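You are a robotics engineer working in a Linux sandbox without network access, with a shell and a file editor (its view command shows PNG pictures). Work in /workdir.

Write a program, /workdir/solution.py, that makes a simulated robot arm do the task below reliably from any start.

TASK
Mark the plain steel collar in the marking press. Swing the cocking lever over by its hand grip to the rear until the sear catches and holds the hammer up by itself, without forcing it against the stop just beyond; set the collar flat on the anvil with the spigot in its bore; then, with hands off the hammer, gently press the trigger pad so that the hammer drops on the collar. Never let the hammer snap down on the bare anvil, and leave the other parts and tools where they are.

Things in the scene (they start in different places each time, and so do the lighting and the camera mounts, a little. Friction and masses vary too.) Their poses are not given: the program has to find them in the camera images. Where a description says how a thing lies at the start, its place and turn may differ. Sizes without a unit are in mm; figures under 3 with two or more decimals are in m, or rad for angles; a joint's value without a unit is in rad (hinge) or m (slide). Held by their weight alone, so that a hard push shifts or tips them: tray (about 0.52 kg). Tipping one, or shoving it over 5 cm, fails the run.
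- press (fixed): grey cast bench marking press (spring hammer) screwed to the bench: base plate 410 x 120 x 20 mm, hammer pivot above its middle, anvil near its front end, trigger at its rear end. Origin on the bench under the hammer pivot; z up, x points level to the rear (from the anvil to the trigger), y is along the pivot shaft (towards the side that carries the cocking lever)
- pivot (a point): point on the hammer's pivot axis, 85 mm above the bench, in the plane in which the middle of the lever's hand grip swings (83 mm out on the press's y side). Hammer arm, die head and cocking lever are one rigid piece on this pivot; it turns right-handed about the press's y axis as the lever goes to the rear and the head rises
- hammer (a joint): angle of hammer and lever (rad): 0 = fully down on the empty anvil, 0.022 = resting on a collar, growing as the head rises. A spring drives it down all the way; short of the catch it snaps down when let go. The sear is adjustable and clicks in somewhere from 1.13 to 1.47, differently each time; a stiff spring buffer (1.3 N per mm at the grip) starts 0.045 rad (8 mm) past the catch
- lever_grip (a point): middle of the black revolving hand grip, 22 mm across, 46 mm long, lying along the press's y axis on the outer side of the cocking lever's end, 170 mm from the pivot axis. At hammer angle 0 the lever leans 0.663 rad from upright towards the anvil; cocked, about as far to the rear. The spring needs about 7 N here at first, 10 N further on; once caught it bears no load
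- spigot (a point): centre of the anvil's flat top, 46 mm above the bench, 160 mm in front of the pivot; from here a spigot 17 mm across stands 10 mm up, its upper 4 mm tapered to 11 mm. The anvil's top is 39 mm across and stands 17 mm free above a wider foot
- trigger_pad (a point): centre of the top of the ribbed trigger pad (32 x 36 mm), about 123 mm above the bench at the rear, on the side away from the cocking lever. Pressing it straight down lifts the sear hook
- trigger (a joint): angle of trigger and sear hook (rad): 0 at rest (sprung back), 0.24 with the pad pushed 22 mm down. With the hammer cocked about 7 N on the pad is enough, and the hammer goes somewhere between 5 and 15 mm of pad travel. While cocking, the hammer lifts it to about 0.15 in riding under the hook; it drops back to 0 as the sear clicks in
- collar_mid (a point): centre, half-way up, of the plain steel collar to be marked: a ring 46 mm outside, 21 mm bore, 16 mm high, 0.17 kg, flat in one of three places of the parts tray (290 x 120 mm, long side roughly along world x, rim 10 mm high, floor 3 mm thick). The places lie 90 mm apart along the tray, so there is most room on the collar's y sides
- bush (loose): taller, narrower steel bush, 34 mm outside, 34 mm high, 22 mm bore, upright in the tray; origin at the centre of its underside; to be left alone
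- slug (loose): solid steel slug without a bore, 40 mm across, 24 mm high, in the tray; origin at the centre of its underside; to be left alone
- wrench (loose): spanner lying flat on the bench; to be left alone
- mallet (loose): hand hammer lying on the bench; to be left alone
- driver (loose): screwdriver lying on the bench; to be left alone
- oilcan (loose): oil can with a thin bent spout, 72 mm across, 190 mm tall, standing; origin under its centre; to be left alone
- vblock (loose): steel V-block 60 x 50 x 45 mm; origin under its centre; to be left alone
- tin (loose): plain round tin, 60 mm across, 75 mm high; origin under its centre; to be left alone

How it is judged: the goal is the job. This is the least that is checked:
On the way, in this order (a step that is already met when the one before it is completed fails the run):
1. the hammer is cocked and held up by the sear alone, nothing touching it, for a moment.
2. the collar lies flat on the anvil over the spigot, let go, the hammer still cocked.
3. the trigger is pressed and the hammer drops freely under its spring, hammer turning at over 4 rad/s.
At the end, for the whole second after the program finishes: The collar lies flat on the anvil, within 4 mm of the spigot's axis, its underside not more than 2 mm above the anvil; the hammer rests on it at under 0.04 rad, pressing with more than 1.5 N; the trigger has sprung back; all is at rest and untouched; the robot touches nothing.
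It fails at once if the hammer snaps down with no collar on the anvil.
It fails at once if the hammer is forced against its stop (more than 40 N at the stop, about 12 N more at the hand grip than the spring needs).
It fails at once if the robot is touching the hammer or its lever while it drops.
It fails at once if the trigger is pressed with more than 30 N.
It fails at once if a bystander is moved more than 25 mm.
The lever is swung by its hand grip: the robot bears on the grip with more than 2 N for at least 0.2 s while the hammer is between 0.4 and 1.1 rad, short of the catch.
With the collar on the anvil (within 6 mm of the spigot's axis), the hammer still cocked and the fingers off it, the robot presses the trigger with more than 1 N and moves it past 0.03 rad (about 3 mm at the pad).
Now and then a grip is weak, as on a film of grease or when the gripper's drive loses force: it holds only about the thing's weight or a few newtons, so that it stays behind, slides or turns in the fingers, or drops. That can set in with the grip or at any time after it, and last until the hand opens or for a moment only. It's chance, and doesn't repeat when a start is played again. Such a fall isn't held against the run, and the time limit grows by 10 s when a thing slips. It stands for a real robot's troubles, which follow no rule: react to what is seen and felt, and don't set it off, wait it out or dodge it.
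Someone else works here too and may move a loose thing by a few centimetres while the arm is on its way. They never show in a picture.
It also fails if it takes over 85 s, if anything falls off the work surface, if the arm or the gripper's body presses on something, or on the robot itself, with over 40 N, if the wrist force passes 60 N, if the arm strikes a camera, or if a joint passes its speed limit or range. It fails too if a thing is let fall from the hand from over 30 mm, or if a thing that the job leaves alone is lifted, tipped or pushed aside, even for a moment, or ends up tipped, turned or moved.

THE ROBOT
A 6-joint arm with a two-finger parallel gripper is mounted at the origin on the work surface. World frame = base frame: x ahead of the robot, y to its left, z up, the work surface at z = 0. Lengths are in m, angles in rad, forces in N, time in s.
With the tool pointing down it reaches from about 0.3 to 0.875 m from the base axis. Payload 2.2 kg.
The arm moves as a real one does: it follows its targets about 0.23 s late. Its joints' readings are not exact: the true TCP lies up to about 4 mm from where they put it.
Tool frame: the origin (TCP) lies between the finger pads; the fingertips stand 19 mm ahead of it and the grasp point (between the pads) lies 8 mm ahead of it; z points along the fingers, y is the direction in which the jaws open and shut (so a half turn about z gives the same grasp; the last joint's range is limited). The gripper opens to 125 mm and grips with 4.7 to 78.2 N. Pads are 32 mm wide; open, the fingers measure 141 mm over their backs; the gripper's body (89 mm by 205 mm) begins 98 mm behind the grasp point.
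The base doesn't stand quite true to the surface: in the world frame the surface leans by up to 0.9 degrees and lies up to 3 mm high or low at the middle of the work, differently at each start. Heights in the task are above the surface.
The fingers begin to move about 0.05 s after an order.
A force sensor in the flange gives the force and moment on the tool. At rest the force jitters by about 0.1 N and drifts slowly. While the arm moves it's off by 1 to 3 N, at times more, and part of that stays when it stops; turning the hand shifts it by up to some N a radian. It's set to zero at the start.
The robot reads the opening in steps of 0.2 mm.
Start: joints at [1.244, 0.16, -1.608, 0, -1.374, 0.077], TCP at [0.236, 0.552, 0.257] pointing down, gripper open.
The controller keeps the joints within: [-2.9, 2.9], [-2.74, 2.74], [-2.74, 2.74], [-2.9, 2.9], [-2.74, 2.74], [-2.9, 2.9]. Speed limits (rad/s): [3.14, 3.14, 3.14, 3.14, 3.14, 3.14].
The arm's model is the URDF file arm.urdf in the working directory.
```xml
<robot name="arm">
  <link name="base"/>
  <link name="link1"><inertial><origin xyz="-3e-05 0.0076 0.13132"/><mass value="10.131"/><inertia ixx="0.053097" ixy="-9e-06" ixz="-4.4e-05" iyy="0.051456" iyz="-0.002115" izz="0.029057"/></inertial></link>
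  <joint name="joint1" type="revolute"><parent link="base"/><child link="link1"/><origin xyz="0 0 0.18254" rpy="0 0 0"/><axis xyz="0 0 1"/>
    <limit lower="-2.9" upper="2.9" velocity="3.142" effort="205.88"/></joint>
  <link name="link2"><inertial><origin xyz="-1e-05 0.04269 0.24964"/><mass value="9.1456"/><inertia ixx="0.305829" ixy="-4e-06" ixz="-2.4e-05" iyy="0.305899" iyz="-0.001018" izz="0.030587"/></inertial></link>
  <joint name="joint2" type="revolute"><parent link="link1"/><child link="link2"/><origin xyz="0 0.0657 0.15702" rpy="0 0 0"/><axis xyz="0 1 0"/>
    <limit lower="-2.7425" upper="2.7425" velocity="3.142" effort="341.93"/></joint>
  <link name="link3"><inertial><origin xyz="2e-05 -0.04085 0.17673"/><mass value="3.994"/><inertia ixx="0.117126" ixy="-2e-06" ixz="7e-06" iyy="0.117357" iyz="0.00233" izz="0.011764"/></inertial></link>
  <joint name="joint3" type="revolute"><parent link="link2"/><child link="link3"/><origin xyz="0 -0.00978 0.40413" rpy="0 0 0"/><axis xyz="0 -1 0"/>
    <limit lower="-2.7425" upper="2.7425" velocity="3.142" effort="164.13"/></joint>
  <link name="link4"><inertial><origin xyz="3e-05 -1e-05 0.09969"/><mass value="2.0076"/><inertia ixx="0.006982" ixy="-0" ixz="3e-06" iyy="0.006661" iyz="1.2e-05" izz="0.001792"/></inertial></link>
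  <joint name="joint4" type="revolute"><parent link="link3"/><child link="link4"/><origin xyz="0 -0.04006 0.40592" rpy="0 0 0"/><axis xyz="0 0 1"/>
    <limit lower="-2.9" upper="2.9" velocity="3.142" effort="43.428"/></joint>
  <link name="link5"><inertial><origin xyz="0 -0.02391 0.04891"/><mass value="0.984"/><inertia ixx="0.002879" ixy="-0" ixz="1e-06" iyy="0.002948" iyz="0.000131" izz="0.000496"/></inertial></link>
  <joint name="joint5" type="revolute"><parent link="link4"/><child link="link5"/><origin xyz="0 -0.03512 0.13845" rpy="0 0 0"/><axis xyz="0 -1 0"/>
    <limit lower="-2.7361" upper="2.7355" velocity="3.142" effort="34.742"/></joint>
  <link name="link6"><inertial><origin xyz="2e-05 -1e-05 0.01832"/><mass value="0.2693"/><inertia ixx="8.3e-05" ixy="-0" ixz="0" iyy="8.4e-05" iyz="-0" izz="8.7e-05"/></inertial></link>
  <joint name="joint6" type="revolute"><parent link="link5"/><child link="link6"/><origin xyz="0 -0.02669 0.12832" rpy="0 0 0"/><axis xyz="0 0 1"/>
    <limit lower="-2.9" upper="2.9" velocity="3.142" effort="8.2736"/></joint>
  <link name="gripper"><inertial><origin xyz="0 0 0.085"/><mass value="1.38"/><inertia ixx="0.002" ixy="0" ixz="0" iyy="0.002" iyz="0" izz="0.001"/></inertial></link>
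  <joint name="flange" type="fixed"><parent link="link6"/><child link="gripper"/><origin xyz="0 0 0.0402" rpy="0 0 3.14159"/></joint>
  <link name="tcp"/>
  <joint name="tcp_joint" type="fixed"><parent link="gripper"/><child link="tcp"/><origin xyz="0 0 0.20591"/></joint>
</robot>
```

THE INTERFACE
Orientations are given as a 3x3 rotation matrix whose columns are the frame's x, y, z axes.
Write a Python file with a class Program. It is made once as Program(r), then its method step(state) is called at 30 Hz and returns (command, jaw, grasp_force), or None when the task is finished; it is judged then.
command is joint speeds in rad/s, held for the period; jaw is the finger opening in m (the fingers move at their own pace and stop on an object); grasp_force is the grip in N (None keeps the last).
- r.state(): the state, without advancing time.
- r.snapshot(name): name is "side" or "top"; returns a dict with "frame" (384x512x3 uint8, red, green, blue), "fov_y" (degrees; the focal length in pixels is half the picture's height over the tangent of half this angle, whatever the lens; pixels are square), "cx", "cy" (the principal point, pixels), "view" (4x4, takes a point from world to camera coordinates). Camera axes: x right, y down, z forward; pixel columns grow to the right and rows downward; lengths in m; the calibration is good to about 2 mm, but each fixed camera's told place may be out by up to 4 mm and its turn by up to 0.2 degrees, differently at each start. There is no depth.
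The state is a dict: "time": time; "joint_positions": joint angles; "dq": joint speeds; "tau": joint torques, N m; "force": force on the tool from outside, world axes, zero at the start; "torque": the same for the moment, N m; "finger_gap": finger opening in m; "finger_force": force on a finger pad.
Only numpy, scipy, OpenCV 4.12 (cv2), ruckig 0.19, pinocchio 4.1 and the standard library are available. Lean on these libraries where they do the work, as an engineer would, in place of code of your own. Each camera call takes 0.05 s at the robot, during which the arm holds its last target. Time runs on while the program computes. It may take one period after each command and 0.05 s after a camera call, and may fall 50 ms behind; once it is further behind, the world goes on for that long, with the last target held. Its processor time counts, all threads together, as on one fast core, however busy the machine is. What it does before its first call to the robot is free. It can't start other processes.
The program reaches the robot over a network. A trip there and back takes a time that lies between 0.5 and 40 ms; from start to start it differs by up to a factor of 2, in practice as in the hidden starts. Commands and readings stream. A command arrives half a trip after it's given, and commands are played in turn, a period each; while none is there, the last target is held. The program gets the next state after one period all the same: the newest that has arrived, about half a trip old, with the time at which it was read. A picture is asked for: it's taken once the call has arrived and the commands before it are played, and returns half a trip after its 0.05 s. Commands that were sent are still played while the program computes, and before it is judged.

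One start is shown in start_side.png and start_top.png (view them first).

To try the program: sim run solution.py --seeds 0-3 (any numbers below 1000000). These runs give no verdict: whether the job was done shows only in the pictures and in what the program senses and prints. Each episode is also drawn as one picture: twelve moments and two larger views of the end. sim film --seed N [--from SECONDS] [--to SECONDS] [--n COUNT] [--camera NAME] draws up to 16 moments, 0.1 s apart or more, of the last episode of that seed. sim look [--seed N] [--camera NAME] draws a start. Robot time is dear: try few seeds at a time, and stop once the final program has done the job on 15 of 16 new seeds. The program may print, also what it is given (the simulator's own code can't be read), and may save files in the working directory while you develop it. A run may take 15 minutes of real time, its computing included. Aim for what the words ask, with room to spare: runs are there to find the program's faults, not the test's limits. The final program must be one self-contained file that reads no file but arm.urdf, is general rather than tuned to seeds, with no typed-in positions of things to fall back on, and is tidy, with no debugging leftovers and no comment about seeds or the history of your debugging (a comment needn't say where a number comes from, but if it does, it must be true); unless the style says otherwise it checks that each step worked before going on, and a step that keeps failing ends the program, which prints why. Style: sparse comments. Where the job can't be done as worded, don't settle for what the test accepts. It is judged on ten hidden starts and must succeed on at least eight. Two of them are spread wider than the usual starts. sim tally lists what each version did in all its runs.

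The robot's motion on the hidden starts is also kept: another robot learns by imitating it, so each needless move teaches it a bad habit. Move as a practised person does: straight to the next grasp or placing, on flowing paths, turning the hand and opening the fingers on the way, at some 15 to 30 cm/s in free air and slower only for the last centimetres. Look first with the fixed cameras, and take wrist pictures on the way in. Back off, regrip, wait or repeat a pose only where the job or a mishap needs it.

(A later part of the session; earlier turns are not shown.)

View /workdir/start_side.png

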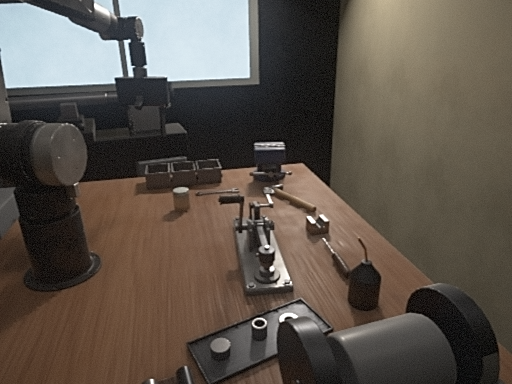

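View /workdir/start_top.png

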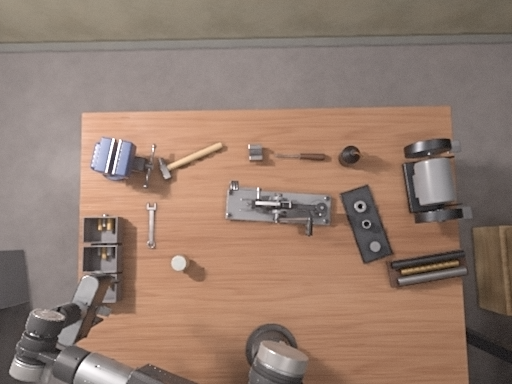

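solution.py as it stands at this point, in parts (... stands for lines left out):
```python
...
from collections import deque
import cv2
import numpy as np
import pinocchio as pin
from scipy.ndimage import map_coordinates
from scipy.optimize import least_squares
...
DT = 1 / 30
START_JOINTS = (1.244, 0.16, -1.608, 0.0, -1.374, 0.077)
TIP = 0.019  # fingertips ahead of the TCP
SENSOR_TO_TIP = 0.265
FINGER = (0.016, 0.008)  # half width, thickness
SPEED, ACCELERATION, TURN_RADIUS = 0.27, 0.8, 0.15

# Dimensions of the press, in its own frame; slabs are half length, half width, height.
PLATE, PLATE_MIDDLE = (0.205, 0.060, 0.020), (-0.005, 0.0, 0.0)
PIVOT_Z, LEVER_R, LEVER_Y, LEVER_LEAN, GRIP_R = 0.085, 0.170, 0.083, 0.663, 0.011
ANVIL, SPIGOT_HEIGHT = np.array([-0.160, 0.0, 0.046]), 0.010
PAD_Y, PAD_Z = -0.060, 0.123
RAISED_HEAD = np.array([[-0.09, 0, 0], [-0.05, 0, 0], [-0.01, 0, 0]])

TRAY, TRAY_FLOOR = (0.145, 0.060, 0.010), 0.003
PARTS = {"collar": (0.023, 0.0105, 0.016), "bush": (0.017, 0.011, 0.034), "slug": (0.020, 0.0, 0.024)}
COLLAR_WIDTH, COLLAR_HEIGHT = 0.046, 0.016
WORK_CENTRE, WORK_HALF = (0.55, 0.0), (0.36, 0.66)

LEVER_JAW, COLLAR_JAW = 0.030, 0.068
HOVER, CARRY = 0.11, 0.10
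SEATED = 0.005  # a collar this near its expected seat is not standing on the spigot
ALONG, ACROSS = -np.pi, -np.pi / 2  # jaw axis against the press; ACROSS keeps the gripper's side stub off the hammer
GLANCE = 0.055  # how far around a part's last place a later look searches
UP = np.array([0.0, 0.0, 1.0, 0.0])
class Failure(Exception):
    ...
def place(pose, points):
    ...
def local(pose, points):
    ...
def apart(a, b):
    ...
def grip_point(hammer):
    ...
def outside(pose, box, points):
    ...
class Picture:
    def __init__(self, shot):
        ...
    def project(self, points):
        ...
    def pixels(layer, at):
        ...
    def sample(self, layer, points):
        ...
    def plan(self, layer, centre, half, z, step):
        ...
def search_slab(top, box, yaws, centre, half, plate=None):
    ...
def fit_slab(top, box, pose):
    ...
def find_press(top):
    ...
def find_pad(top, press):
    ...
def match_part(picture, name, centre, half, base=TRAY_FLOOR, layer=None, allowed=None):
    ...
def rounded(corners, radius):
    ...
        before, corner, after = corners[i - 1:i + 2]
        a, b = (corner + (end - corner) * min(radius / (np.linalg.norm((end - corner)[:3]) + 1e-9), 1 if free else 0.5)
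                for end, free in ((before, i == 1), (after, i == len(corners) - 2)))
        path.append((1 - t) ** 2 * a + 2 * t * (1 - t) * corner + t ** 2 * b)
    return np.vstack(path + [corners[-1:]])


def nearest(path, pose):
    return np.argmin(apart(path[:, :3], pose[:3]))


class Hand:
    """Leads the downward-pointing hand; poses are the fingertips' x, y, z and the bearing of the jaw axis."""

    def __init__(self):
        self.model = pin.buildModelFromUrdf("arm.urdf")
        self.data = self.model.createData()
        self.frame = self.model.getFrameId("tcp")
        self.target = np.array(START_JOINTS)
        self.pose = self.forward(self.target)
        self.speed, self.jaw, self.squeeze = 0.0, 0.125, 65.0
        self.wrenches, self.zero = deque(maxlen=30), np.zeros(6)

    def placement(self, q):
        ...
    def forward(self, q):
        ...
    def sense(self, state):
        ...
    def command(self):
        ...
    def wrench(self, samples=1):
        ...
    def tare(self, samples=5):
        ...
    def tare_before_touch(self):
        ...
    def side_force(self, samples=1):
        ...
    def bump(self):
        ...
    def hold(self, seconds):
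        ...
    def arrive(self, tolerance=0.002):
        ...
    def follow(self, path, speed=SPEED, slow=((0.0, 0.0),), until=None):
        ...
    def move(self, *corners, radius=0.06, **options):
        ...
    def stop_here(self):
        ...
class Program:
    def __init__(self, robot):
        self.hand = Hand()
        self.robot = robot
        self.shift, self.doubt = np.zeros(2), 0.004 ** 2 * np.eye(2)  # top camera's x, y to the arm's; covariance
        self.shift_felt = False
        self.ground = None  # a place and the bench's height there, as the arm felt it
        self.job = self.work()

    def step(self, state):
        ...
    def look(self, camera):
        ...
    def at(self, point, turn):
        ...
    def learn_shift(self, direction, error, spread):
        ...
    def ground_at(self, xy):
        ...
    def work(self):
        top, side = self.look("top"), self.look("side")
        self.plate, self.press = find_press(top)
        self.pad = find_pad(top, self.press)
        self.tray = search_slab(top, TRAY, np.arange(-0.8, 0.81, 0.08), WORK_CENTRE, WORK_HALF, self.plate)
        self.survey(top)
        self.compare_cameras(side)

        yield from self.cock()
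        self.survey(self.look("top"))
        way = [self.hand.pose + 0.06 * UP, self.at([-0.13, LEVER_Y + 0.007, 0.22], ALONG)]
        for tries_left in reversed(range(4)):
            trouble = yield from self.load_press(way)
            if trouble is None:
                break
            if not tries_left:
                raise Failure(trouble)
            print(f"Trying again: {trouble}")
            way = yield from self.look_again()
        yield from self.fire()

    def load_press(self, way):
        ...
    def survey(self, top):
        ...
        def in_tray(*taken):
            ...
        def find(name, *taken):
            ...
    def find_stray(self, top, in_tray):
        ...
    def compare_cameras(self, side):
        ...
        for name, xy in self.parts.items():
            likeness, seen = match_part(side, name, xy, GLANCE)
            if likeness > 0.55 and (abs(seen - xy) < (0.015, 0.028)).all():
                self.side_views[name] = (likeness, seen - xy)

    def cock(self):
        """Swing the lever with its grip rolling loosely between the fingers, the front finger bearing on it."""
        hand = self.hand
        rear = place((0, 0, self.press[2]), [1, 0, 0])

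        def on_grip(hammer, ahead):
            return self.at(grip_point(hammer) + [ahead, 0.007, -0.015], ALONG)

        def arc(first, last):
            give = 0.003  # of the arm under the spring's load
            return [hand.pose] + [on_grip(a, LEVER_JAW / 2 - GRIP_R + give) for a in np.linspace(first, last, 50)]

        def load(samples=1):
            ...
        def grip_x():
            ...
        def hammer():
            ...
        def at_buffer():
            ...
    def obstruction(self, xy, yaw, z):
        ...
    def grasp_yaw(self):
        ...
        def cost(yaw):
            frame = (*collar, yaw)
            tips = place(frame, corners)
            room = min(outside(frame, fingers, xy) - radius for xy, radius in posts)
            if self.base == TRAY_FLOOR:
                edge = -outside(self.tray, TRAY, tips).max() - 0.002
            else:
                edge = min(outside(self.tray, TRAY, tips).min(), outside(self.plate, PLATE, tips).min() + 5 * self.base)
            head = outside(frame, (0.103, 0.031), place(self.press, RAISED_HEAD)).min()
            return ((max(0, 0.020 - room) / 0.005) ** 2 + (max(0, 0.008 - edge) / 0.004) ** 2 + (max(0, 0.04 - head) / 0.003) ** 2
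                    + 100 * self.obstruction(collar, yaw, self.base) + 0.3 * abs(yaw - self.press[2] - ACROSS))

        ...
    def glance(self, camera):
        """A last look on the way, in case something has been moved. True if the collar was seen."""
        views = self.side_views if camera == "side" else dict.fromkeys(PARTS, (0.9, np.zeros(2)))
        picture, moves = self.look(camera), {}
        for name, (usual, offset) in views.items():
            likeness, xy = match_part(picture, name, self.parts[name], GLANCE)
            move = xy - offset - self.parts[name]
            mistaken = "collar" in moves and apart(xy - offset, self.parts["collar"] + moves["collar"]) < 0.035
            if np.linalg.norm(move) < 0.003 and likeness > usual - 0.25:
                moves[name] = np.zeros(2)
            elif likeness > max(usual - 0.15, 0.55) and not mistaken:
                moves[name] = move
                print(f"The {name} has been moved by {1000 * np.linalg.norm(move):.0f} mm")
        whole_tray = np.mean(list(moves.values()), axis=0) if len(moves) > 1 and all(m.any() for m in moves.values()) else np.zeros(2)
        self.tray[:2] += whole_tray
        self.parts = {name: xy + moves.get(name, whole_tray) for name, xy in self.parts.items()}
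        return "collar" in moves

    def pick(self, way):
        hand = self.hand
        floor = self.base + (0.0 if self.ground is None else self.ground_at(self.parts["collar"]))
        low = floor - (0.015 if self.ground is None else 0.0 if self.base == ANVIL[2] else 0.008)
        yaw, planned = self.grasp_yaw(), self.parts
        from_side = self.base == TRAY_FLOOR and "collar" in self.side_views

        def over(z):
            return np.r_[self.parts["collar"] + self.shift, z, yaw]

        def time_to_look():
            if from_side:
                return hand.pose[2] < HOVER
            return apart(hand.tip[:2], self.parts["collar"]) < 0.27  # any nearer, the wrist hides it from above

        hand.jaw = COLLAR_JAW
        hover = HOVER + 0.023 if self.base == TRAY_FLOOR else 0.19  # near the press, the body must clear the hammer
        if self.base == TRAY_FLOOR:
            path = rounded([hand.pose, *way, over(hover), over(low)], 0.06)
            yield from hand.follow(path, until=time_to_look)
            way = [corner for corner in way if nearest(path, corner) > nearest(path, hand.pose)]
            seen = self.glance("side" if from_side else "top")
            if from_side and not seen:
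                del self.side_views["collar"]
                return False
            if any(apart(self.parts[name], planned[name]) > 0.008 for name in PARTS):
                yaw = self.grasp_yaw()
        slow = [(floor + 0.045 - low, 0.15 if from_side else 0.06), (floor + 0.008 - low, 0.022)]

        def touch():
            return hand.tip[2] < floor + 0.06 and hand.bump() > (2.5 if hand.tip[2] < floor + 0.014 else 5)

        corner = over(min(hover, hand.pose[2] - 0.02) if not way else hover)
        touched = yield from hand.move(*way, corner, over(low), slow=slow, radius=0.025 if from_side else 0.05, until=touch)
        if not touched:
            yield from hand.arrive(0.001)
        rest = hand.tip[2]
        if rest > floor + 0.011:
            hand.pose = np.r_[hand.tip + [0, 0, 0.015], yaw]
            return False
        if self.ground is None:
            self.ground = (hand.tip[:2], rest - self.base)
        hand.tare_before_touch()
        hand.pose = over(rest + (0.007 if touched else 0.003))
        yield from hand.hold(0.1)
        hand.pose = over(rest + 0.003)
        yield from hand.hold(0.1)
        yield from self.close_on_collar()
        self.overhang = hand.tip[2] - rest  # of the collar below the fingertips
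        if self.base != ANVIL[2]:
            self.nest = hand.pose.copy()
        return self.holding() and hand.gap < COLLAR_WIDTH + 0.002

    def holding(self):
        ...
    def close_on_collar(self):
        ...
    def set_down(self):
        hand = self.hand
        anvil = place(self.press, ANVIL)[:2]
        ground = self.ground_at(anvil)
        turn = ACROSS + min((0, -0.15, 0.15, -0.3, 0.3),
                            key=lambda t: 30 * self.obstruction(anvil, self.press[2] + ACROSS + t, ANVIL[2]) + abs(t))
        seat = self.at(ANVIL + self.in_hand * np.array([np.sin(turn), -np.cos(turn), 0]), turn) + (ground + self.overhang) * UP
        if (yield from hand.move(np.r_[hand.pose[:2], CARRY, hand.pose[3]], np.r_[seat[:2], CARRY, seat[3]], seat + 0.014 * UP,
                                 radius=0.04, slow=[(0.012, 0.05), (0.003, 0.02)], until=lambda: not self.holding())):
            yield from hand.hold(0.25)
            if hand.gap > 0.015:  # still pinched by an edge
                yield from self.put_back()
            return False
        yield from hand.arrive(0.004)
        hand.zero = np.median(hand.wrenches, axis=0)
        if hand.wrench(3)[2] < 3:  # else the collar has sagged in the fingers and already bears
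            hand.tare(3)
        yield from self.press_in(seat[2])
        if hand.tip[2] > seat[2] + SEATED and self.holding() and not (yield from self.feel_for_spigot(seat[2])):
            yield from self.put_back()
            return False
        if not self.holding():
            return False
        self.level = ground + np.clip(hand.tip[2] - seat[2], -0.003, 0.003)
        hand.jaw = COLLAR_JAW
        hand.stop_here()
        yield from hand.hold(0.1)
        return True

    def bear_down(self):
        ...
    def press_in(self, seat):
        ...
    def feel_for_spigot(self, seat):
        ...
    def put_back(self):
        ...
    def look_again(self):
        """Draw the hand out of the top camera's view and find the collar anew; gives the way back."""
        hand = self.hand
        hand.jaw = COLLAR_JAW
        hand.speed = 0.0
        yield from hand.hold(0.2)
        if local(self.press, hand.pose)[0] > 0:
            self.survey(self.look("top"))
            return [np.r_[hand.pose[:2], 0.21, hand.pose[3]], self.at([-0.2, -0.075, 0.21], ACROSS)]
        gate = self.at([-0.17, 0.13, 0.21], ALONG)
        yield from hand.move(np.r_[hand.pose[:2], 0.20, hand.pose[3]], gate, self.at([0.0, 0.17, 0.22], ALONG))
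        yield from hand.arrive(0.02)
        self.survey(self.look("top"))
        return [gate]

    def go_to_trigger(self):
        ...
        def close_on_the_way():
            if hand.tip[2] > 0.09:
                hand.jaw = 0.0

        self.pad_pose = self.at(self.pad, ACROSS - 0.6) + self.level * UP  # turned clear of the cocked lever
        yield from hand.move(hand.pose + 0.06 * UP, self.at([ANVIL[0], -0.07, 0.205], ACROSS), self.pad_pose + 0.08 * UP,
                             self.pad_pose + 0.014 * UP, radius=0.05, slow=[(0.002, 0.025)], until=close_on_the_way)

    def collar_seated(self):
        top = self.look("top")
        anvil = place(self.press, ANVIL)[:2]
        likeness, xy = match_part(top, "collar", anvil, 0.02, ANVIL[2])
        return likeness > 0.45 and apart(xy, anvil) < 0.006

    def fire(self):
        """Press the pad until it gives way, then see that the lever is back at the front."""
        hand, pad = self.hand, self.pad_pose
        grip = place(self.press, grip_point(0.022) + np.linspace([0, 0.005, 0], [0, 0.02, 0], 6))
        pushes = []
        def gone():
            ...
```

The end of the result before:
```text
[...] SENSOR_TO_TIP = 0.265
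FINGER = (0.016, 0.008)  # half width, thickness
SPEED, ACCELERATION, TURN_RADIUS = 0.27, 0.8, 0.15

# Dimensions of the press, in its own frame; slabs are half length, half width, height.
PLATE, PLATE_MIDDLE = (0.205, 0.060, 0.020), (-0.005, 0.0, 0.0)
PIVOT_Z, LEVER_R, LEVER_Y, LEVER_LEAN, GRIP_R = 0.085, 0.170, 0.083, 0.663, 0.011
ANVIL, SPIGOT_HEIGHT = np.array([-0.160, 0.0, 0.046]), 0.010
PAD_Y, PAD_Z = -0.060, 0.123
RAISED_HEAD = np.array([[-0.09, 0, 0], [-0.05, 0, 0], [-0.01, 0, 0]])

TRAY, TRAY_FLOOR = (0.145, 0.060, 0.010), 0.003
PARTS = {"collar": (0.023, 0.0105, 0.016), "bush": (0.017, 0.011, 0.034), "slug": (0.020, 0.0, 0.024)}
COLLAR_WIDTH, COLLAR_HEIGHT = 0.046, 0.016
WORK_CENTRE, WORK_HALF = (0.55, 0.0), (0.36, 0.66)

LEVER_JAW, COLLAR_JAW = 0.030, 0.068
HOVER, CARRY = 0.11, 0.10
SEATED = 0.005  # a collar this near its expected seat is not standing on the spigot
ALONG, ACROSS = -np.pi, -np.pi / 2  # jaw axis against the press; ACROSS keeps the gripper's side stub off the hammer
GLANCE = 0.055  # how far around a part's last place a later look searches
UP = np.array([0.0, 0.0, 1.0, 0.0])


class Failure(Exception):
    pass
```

```bash
cd /workdir; python3 - <<'E'
s=open('solution.py').read()
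def rep(a,b):
    global s
    assert s.count(a)==1,(s.count(a),a)
    s=s.replace(a,b)
rep("ANVIL, SPIGOT_HEIGHT = np.array([-0.160, 0.0, 0.046]), 0.010","ANVIL = np.array([-0.160, 0.0, 0.046])")
rep("COLLAR_WIDTH, COLLAR_HEIGHT = 0.046, 0.016","COLLAR_WIDTH = 0.046")
rep("0.15 if from_side else 0.06","0.10 if from_side else 0.06")
rep('''    def __init__(self):
        self.model''','''    def __init__(self, joints):
        self.model''')
rep('''        self.target = np.array(START_JOINTS)
''','''        # At first the joints read a little off the target that the controller holds.
        self.target = np.array(START_JOINTS if np.allclose(joints, START_JOINTS, atol=0.03) else joints)
''')
rep("self.hand = Hand()",'self.hand = Hand(robot.state()["joint_positions"])')
rep('''        self.survey(self.look("top"))
        way = [self''','''        self.survey(self.look("top"))
        self.bare_likeness = self.match_on_anvil(self.top)[0]
        way = [self''')
rep('''    def collar_seated(self):
        top = self.look("top")
        anvil = place(self.press, ANVIL)[:2]
        likeness, xy = match_part(top, "collar", anvil, 0.02, ANVIL[2])
        return likeness > 0.45 and apart(xy, anvil) < 0.006
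''','''    def match_on_anvil(self, top):
        anvil = place(self.press, ANVIL)[:2]
        likeness, xy = match_part(top, "collar", anvil, 0.02, ANVIL[2])
        return likeness, apart(xy, anvil)

    def collar_seated(self):
        likeness, off_axis = self.match_on_anvil(self.look("top"))
        return off_axis < 0.006 and likeness > (0.45 if self.seat_felt else max(0.52, self.bare_likeness + 0.12))
''')
rep('''        self.level = ground''','''        self.seat_felt = hand.wrench(3)[2] > 2 and abs(hand.tip[2] - seat[2]) < SEATED
        self.level = ground''')
rep('''        whole_tray = np.mean(list(moves.values()), axis=0) if len(moves) > 1 and all(m.any() for m in moves.values()) else np.zeros(2)
''','''        together = len(moves) > 1 and all(move.any() for move in moves.values())
        whole_tray = np.mean(list(moves.values()), axis=0) if together else np.zeros(2)
''')
rep('''        hand = self.hand
        yield from hand.move(np.r_[hand.pose[:2], CARRY, hand.pose[3]], np.r_[self.nest[:2], CARRY, self.nest[3]], self.nest - 0.003 * UP,
                             radius=0.04, slow=[(0.025, 0.025)], until=lambda: hand.tip[2] < self.nest[2] + 0.025 and hand.bump() > 3)
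''','''        hand, nest = self.hand, self.nest
        yield from hand.move(raised(hand.pose, CARRY), raised(nest, CARRY), nest - 0.003 * UP, radius=0.04,
                             slow=[(0.025, 0.025)], until=lambda: hand.tip[2] < nest[2] + 0.025 and hand.bump() > 3)
''')
rep("np.r_[hand.pose[:2], CARRY, hand.pose[3]], np.r_[seat[:2], CARRY, seat[3]]","raised(hand.pose, CARRY), raised(seat, CARRY)")
rep("np.r_[hand.pose[:2], 0.21, hand.pose[3]]","raised(hand.pose, 0.21)")
rep("np.r_[hand.pose[:2], 0.20, hand.pose[3]]","raised(hand.pose, 0.20)")
rep("def nearest(",'''def raised(pose, z):
    return np.r_[pose[:2], z, pose[3]]


def nearest(''')
rep("        hand.speed = 0.0\n        yield from hand.hold(0.2)","        yield from hand.hold(0.2)")
rep('''            if self.base == TRAY_FLOOR:
                edge = -outside(self.tray, TRAY, tips).max() - 0.002
            else:
                edge = min(outside(self.tray, TRAY, tips).min(), outside(self.plate, PLATE, tips).min() + 5 * self.base)
''','''            edge = np.inf
            if self.base == TRAY_FLOOR:
                edge = -outside(self.tray, TRAY, tips).max() - 0.002
            elif self.base == 0:
                edge = min(outside(self.tray, TRAY, tips).min(), outside(self.plate, PLATE, tips).min())
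''')
open('solution.py','w').write(s)
E
sim run solution.py --seeds 100-107
cat > dev/ends.py <<'E'
import sys,glob,cv2,numpy as np,os
L=[]
for s in sys.argv[1:]:
    f=max(glob.glob(f'pics/film_*_{s}.png'),key=os.path.getmtime);im=cv2.imread(f)[675:]
    t=np.hstack([im[170:330,240:480],im[190:350,800:1000]]);t=cv2.resize(t,None,fx=2.2,fy=2.2,interpolation=cv2.INTER_CUBIC);cv2.putText(t,s,(5,25),0,.9,(0,255,255),2);L.append(t)
cv2.imwrite('dev/t.png',np.vstack([np.hstack(L[i:i+2]) for i in range(0,len(L),2)]))
E
python3 dev/ends.py $(seq 100 107)
```

View /workdir/dev/t.png

```text
seed 100: ran (23.32 s, 0.27 s of it while the program computed)
  peaks (forces smoothed over 0.04 s; joint_speed as a share of its limit): {'wrist_N': 19.24, 'joint_speed': 0.43}
  printed:
    The slug has been moved by 3 mm
    Done: the hammer has dropped on the collar
seed 101: ran (20.78 s, 0.17 s of it while the program computed)
  peaks (forces smoothed over 0.04 s; joint_speed as a share of its limit): {'wrist_N': 16.2, 'joint_speed': 0.48}
  printed:
    Done: the hammer has dropped on the collar
seed 102: ran (21.17 s, 0.15 s of it while the program computed)
  peaks (forces smoothed over 0.04 s; joint_speed as a share of its limit): {'wrist_N': 18.02, 'joint_speed': 0.32}
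  printed:
    Done: the hammer has dropped on the collar
seed 103: ran (25.35 s, 0.1 s of it while the program computed)
  peaks (forces smoothed over 0.04 s; joint_speed as a share of its limit): {'wrist_N': 18.15, 'joint_speed': 0.29}
  printed:
    The collar stands high; feeling for the spigot
    Done: the hammer has dropped on the collar
seed 104: ran (20.8 s, 0.12 s of it while the program computed)
  peaks (forces smoothed over 0.04 s; joint_speed as a share of its limit): {'wrist_N': 19.69, 'joint_speed': 0.51}
  printed:
    Done: the hammer has dropped on the collar
seed 105: ran (20.28 s, 0.2 s of it while the program computed)
  peaks (forces smoothed over 0.04 s; joint_speed as a share of its limit): {'wrist_N': 15.89, 'joint_speed': 0.3}
  printed:
    Done: the hammer has dropped on the collar
seed 106: ran (22.01 s, 0.11 s of it while the program computed)
  peaks (forces smoothed over 0.04 s; joint_speed as a share of its limit): {'wrist_N': 18.9, 'joint_speed': 0.29}
  printed:
    Done: the hammer has dropped on the collar
seed 107: ran (21.18 s, 0.12 s of it while the program computed)
  peaks (forces smoothed over 0.04 s; joint_speed as a share of its limit): {'wrist_N': 18.23, 'joint_speed': 0.5}
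  printed:
    Done: the hammer has dropped on the collar
seed 100 drawn, picture: /workdir/pics/film_45_100.png
seed 101 drawn, picture: /workdir/pics/film_45_101.png
seed 102 drawn, picture: /workdir/pics/film_45_102.png
seed 103 drawn, picture: /workdir/pics/film_45_103.png
seed 104 drawn, picture: /workdir/pics/film_45_104.png
seed 105 drawn, picture: /workdir/pics/film_45_105.png
seed 106 drawn, picture: /workdir/pics/film_45_106.png
seed 107 drawn, picture: /workdir/pics/film_45_107.png
8 run
```

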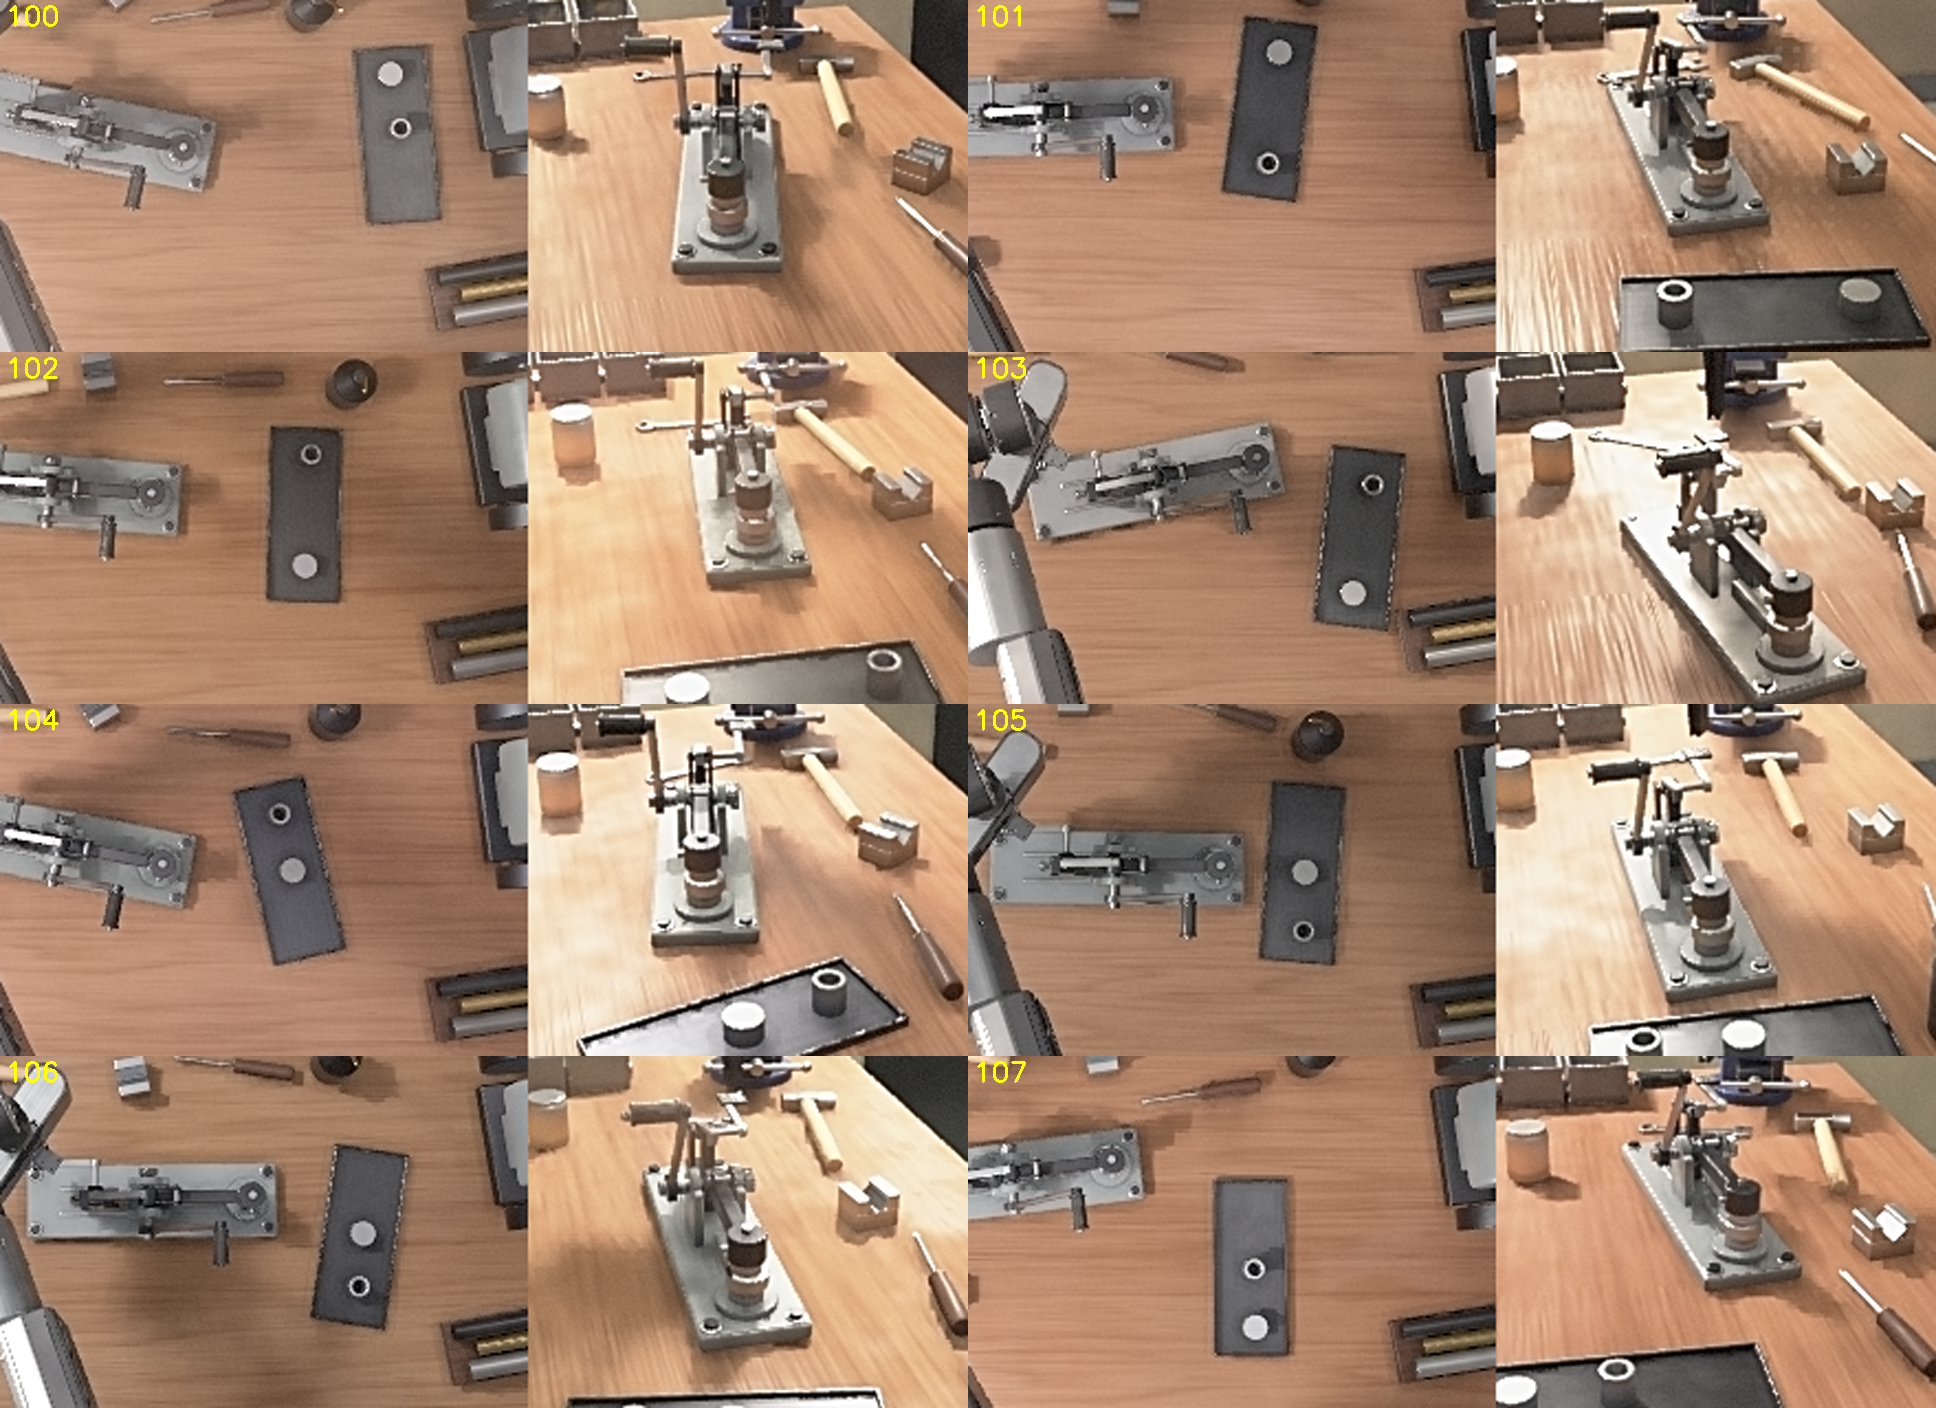

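```bash
cd /workdir; sim run solution.py --seeds 108-115 | grep -v drawn; python3 dev/ends.py $(seq 108 115); sim tally
```

View /workdir/dev/t.png

```text
seed 108: ran (20.75 s, 0.12 s of it while the program computed)
  peaks (forces smoothed over 0.04 s; joint_speed as a share of its limit): {'wrist_N': 15.21, 'joint_speed': 0.45}
  printed:
    Done: the hammer has dropped on the collar
seed 109: ran (21.95 s, 0.1 s of it while the program computed)
  peaks (forces smoothed over 0.04 s; joint_speed as a share of its limit): {'wrist_N': 17.04, 'joint_speed': 0.44}
  printed:
    Done: the hammer has dropped on the collar
seed 110: ran (20.46 s, 0.17 s of it while the program computed)
  peaks (forces smoothed over 0.04 s; joint_speed as a share of its limit): {'wrist_N': 16.43, 'joint_speed': 0.49}
  printed:
    Done: the hammer has dropped on the collar
seed 111: ran (21.85 s, 0.12 s of it while the program computed)
  peaks (forces smoothed over 0.04 s; joint_speed as a share of its limit): {'wrist_N': 17.86, 'joint_speed': 0.44}
  printed:
    Done: the hammer has dropped on the collar
seed 112: ran (20.75 s, 0.13 s of it while the program computed)
  peaks (forces smoothed over 0.04 s; joint_speed as a share of its limit): {'wrist_N': 16.19, 'joint_speed': 0.36}
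  printed:
    Done: the hammer has dropped on the collar
seed 113: ran (20.27 s, 0.11 s of it while the program computed)
  peaks (forces smoothed over 0.04 s; joint_speed as a share of its limit): {'wrist_N': 16.65, 'joint_speed': 0.32}
  printed:
    Done: the hammer has dropped on the collar
seed 114: ran (22.28 s, 0.13 s of it while the program computed)
  peaks (forces smoothed over 0.04 s; joint_speed as a share of its limit): {'wrist_N': 17.58, 'joint_speed': 0.48}
  printed:
    Done: the hammer has dropped on the collar
seed 115: ran (20.28 s, 0.13 s of it while the program computed)
  peaks (forces smoothed over 0.04 s; joint_speed as a share of its limit): {'wrist_N': 16.63, 'joint_speed': 0.51}
  printed:
    Done: the hammer has dropped on the collar
8 run
version 1, dev/snap.py: 4 runs, on seeds 0-3; peak wrist force 1 N, highest fall 0 mm, largest shift of a thing to be left alone 0 mm
version 2, dev/t1.py: 2 runs, on seeds 0-1; peak wrist force 22 N, highest fall 0 mm, largest shift of a thing to be left alone 0 mm
version 3, dev/logged.py: 3 runs, on seeds 0-2; peak wrist force 18 N, highest fall 0 mm, largest shift of a thing to be left alone 0 mm
version 4, dev/logged.py: 6 runs, on seeds 1-6; peak wrist force 21 N, highest fall 0 mm, largest shift of a thing to be left alone 0 mm
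version 5, dev/logged.py: 8 runs, on seeds 2,7-13; peak wrist force 55 N, highest fall 0 mm, largest shift of a thing to be left alone 0 mm
version 6, dev/logged.py: 8 runs, on seeds 1,3-4,6-8,11,13; peak wrist force 21 N, highest fall 49 mm, largest shift of a thing to be left alone 0 mm
version 7, dev/logged.py: 6 runs, on seeds 1,5-6,8-10; peak wrist force 21 N, highest fall 49 mm, largest shift of a thing to be left alone 0 mm
version 8, solution.py as it stands: 16 runs, on seeds 100-115; peak wrist force 20 N, highest fall 0 mm, largest shift of a thing to be left alone 0 mm
```

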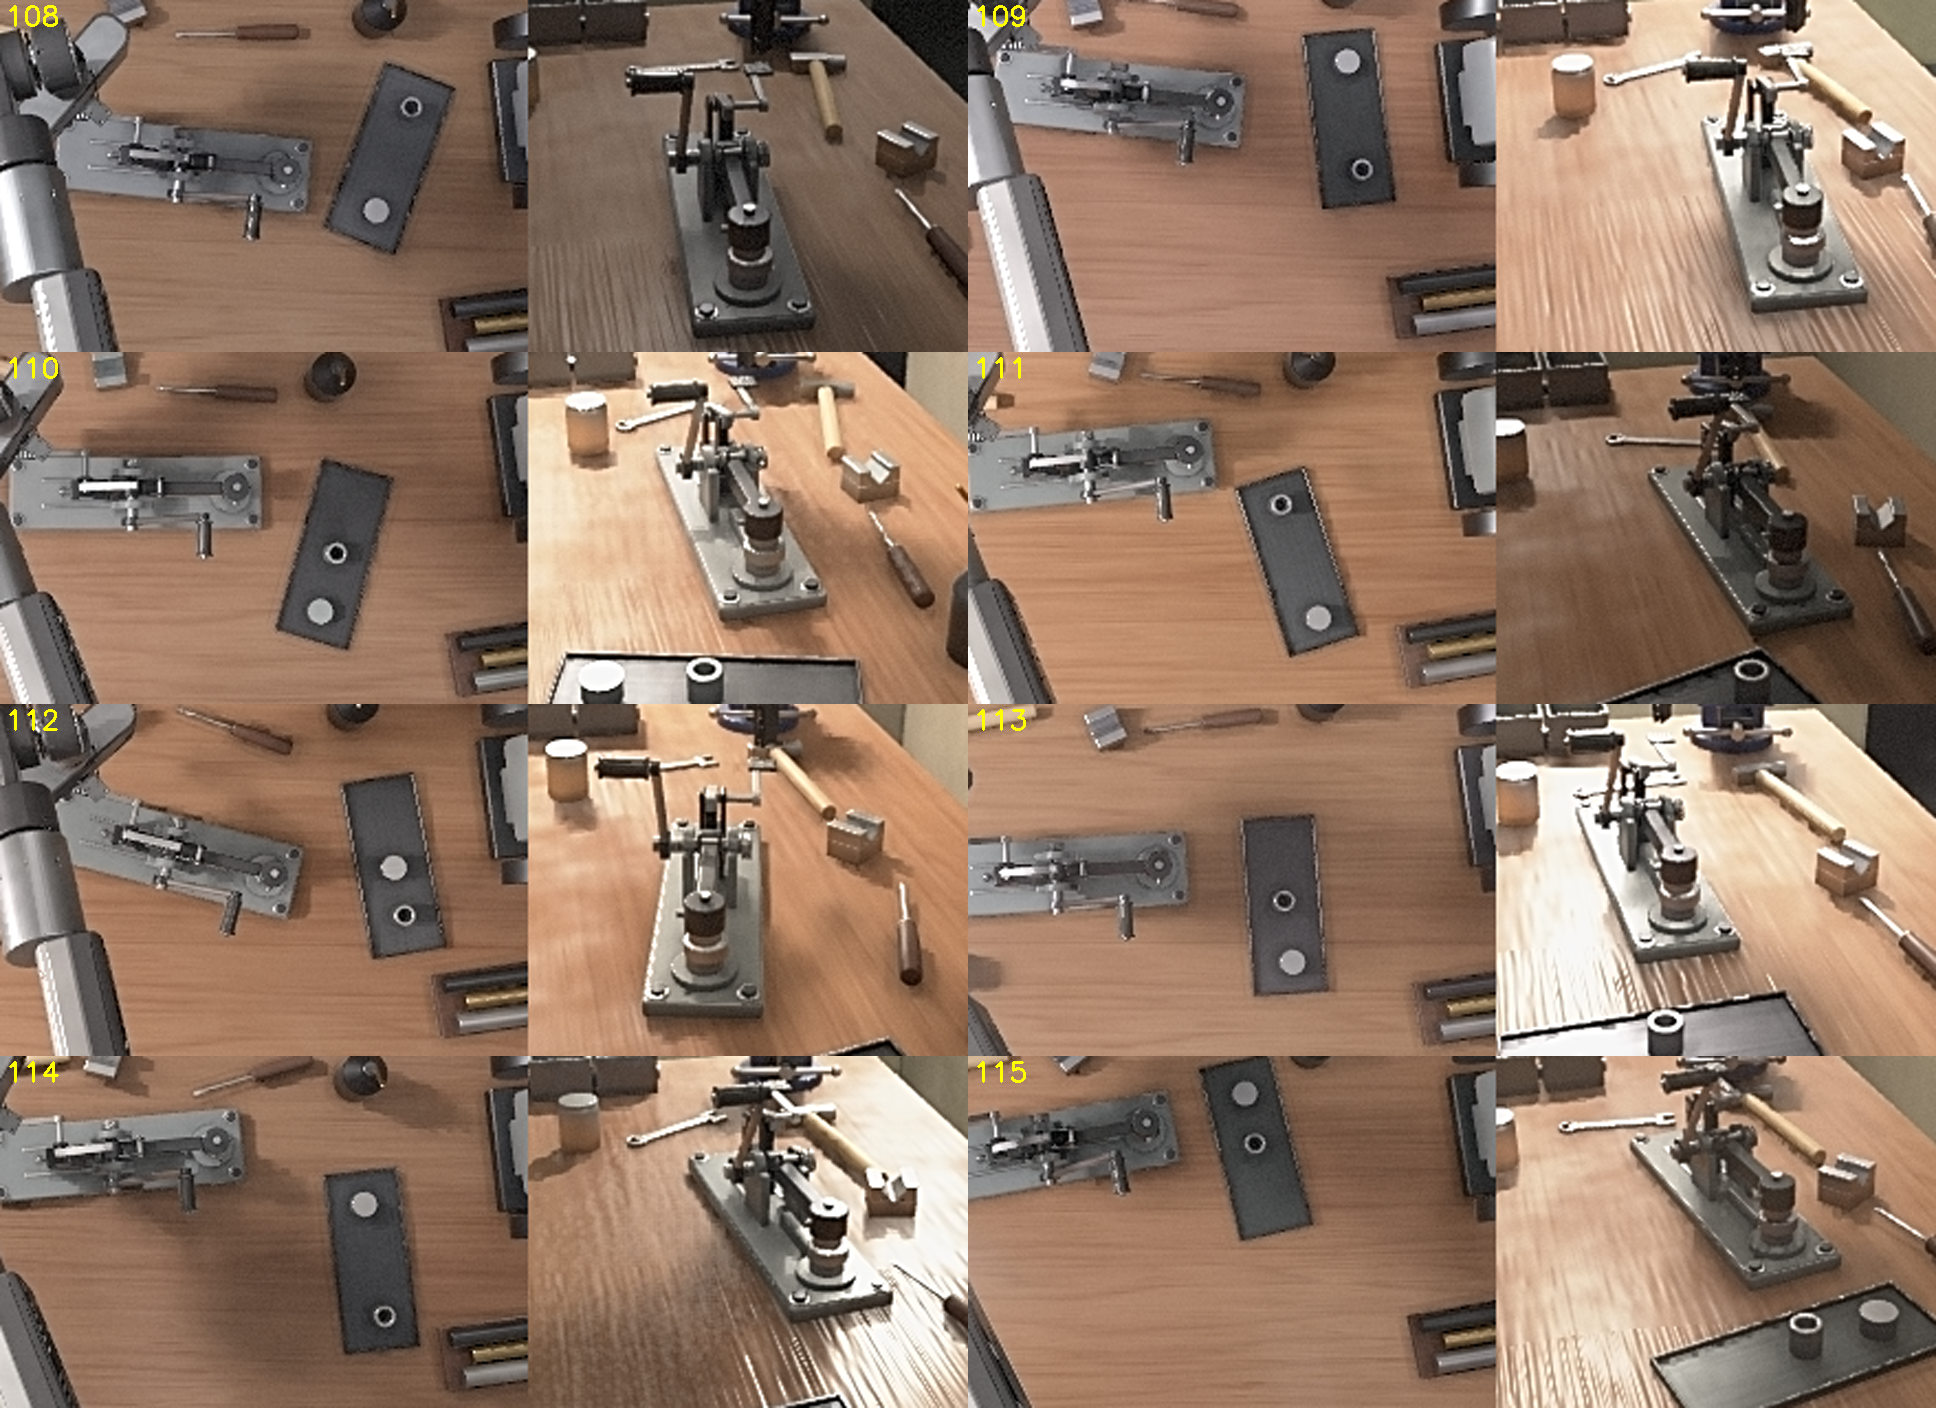

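```bash
cd /workdir; grep -nE "note|seed|pickle|open\(|dbg" solution.py; wc -l solution.py; sim film --seed 111 --from 17.5 --to 20.5 --n 12 --camera side
```

```text
765 solution.py
picture: /workdir/pics/part_1_111.png
```

View /workdir/pics/part_1_111.png

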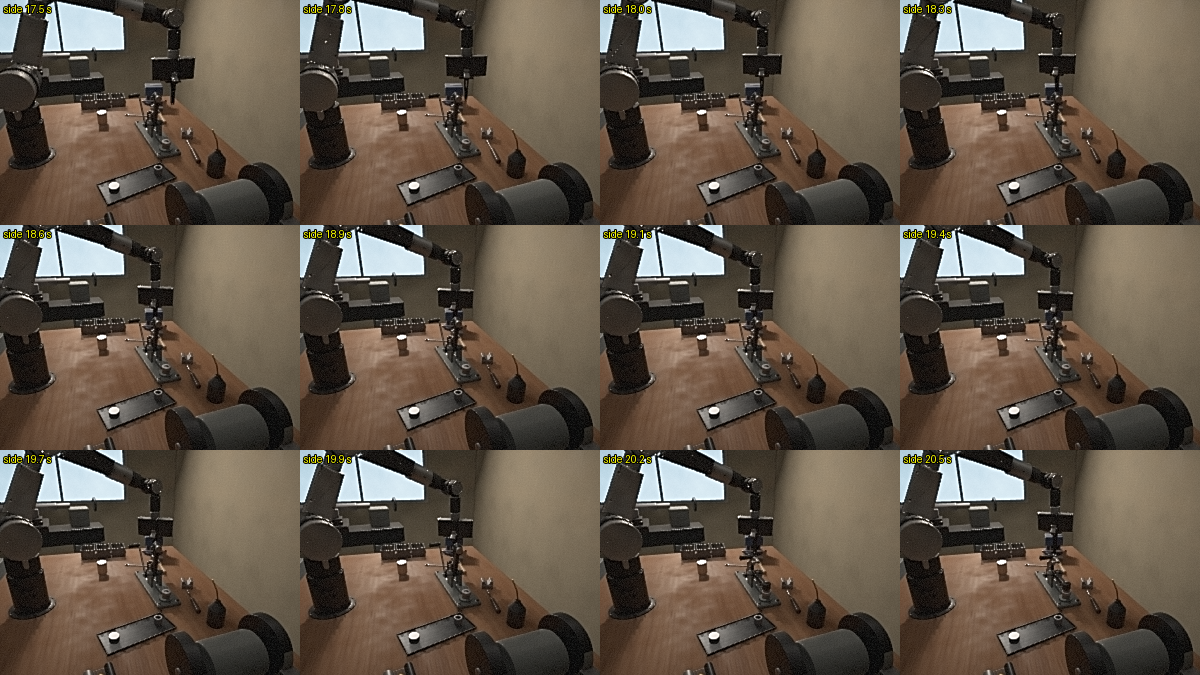

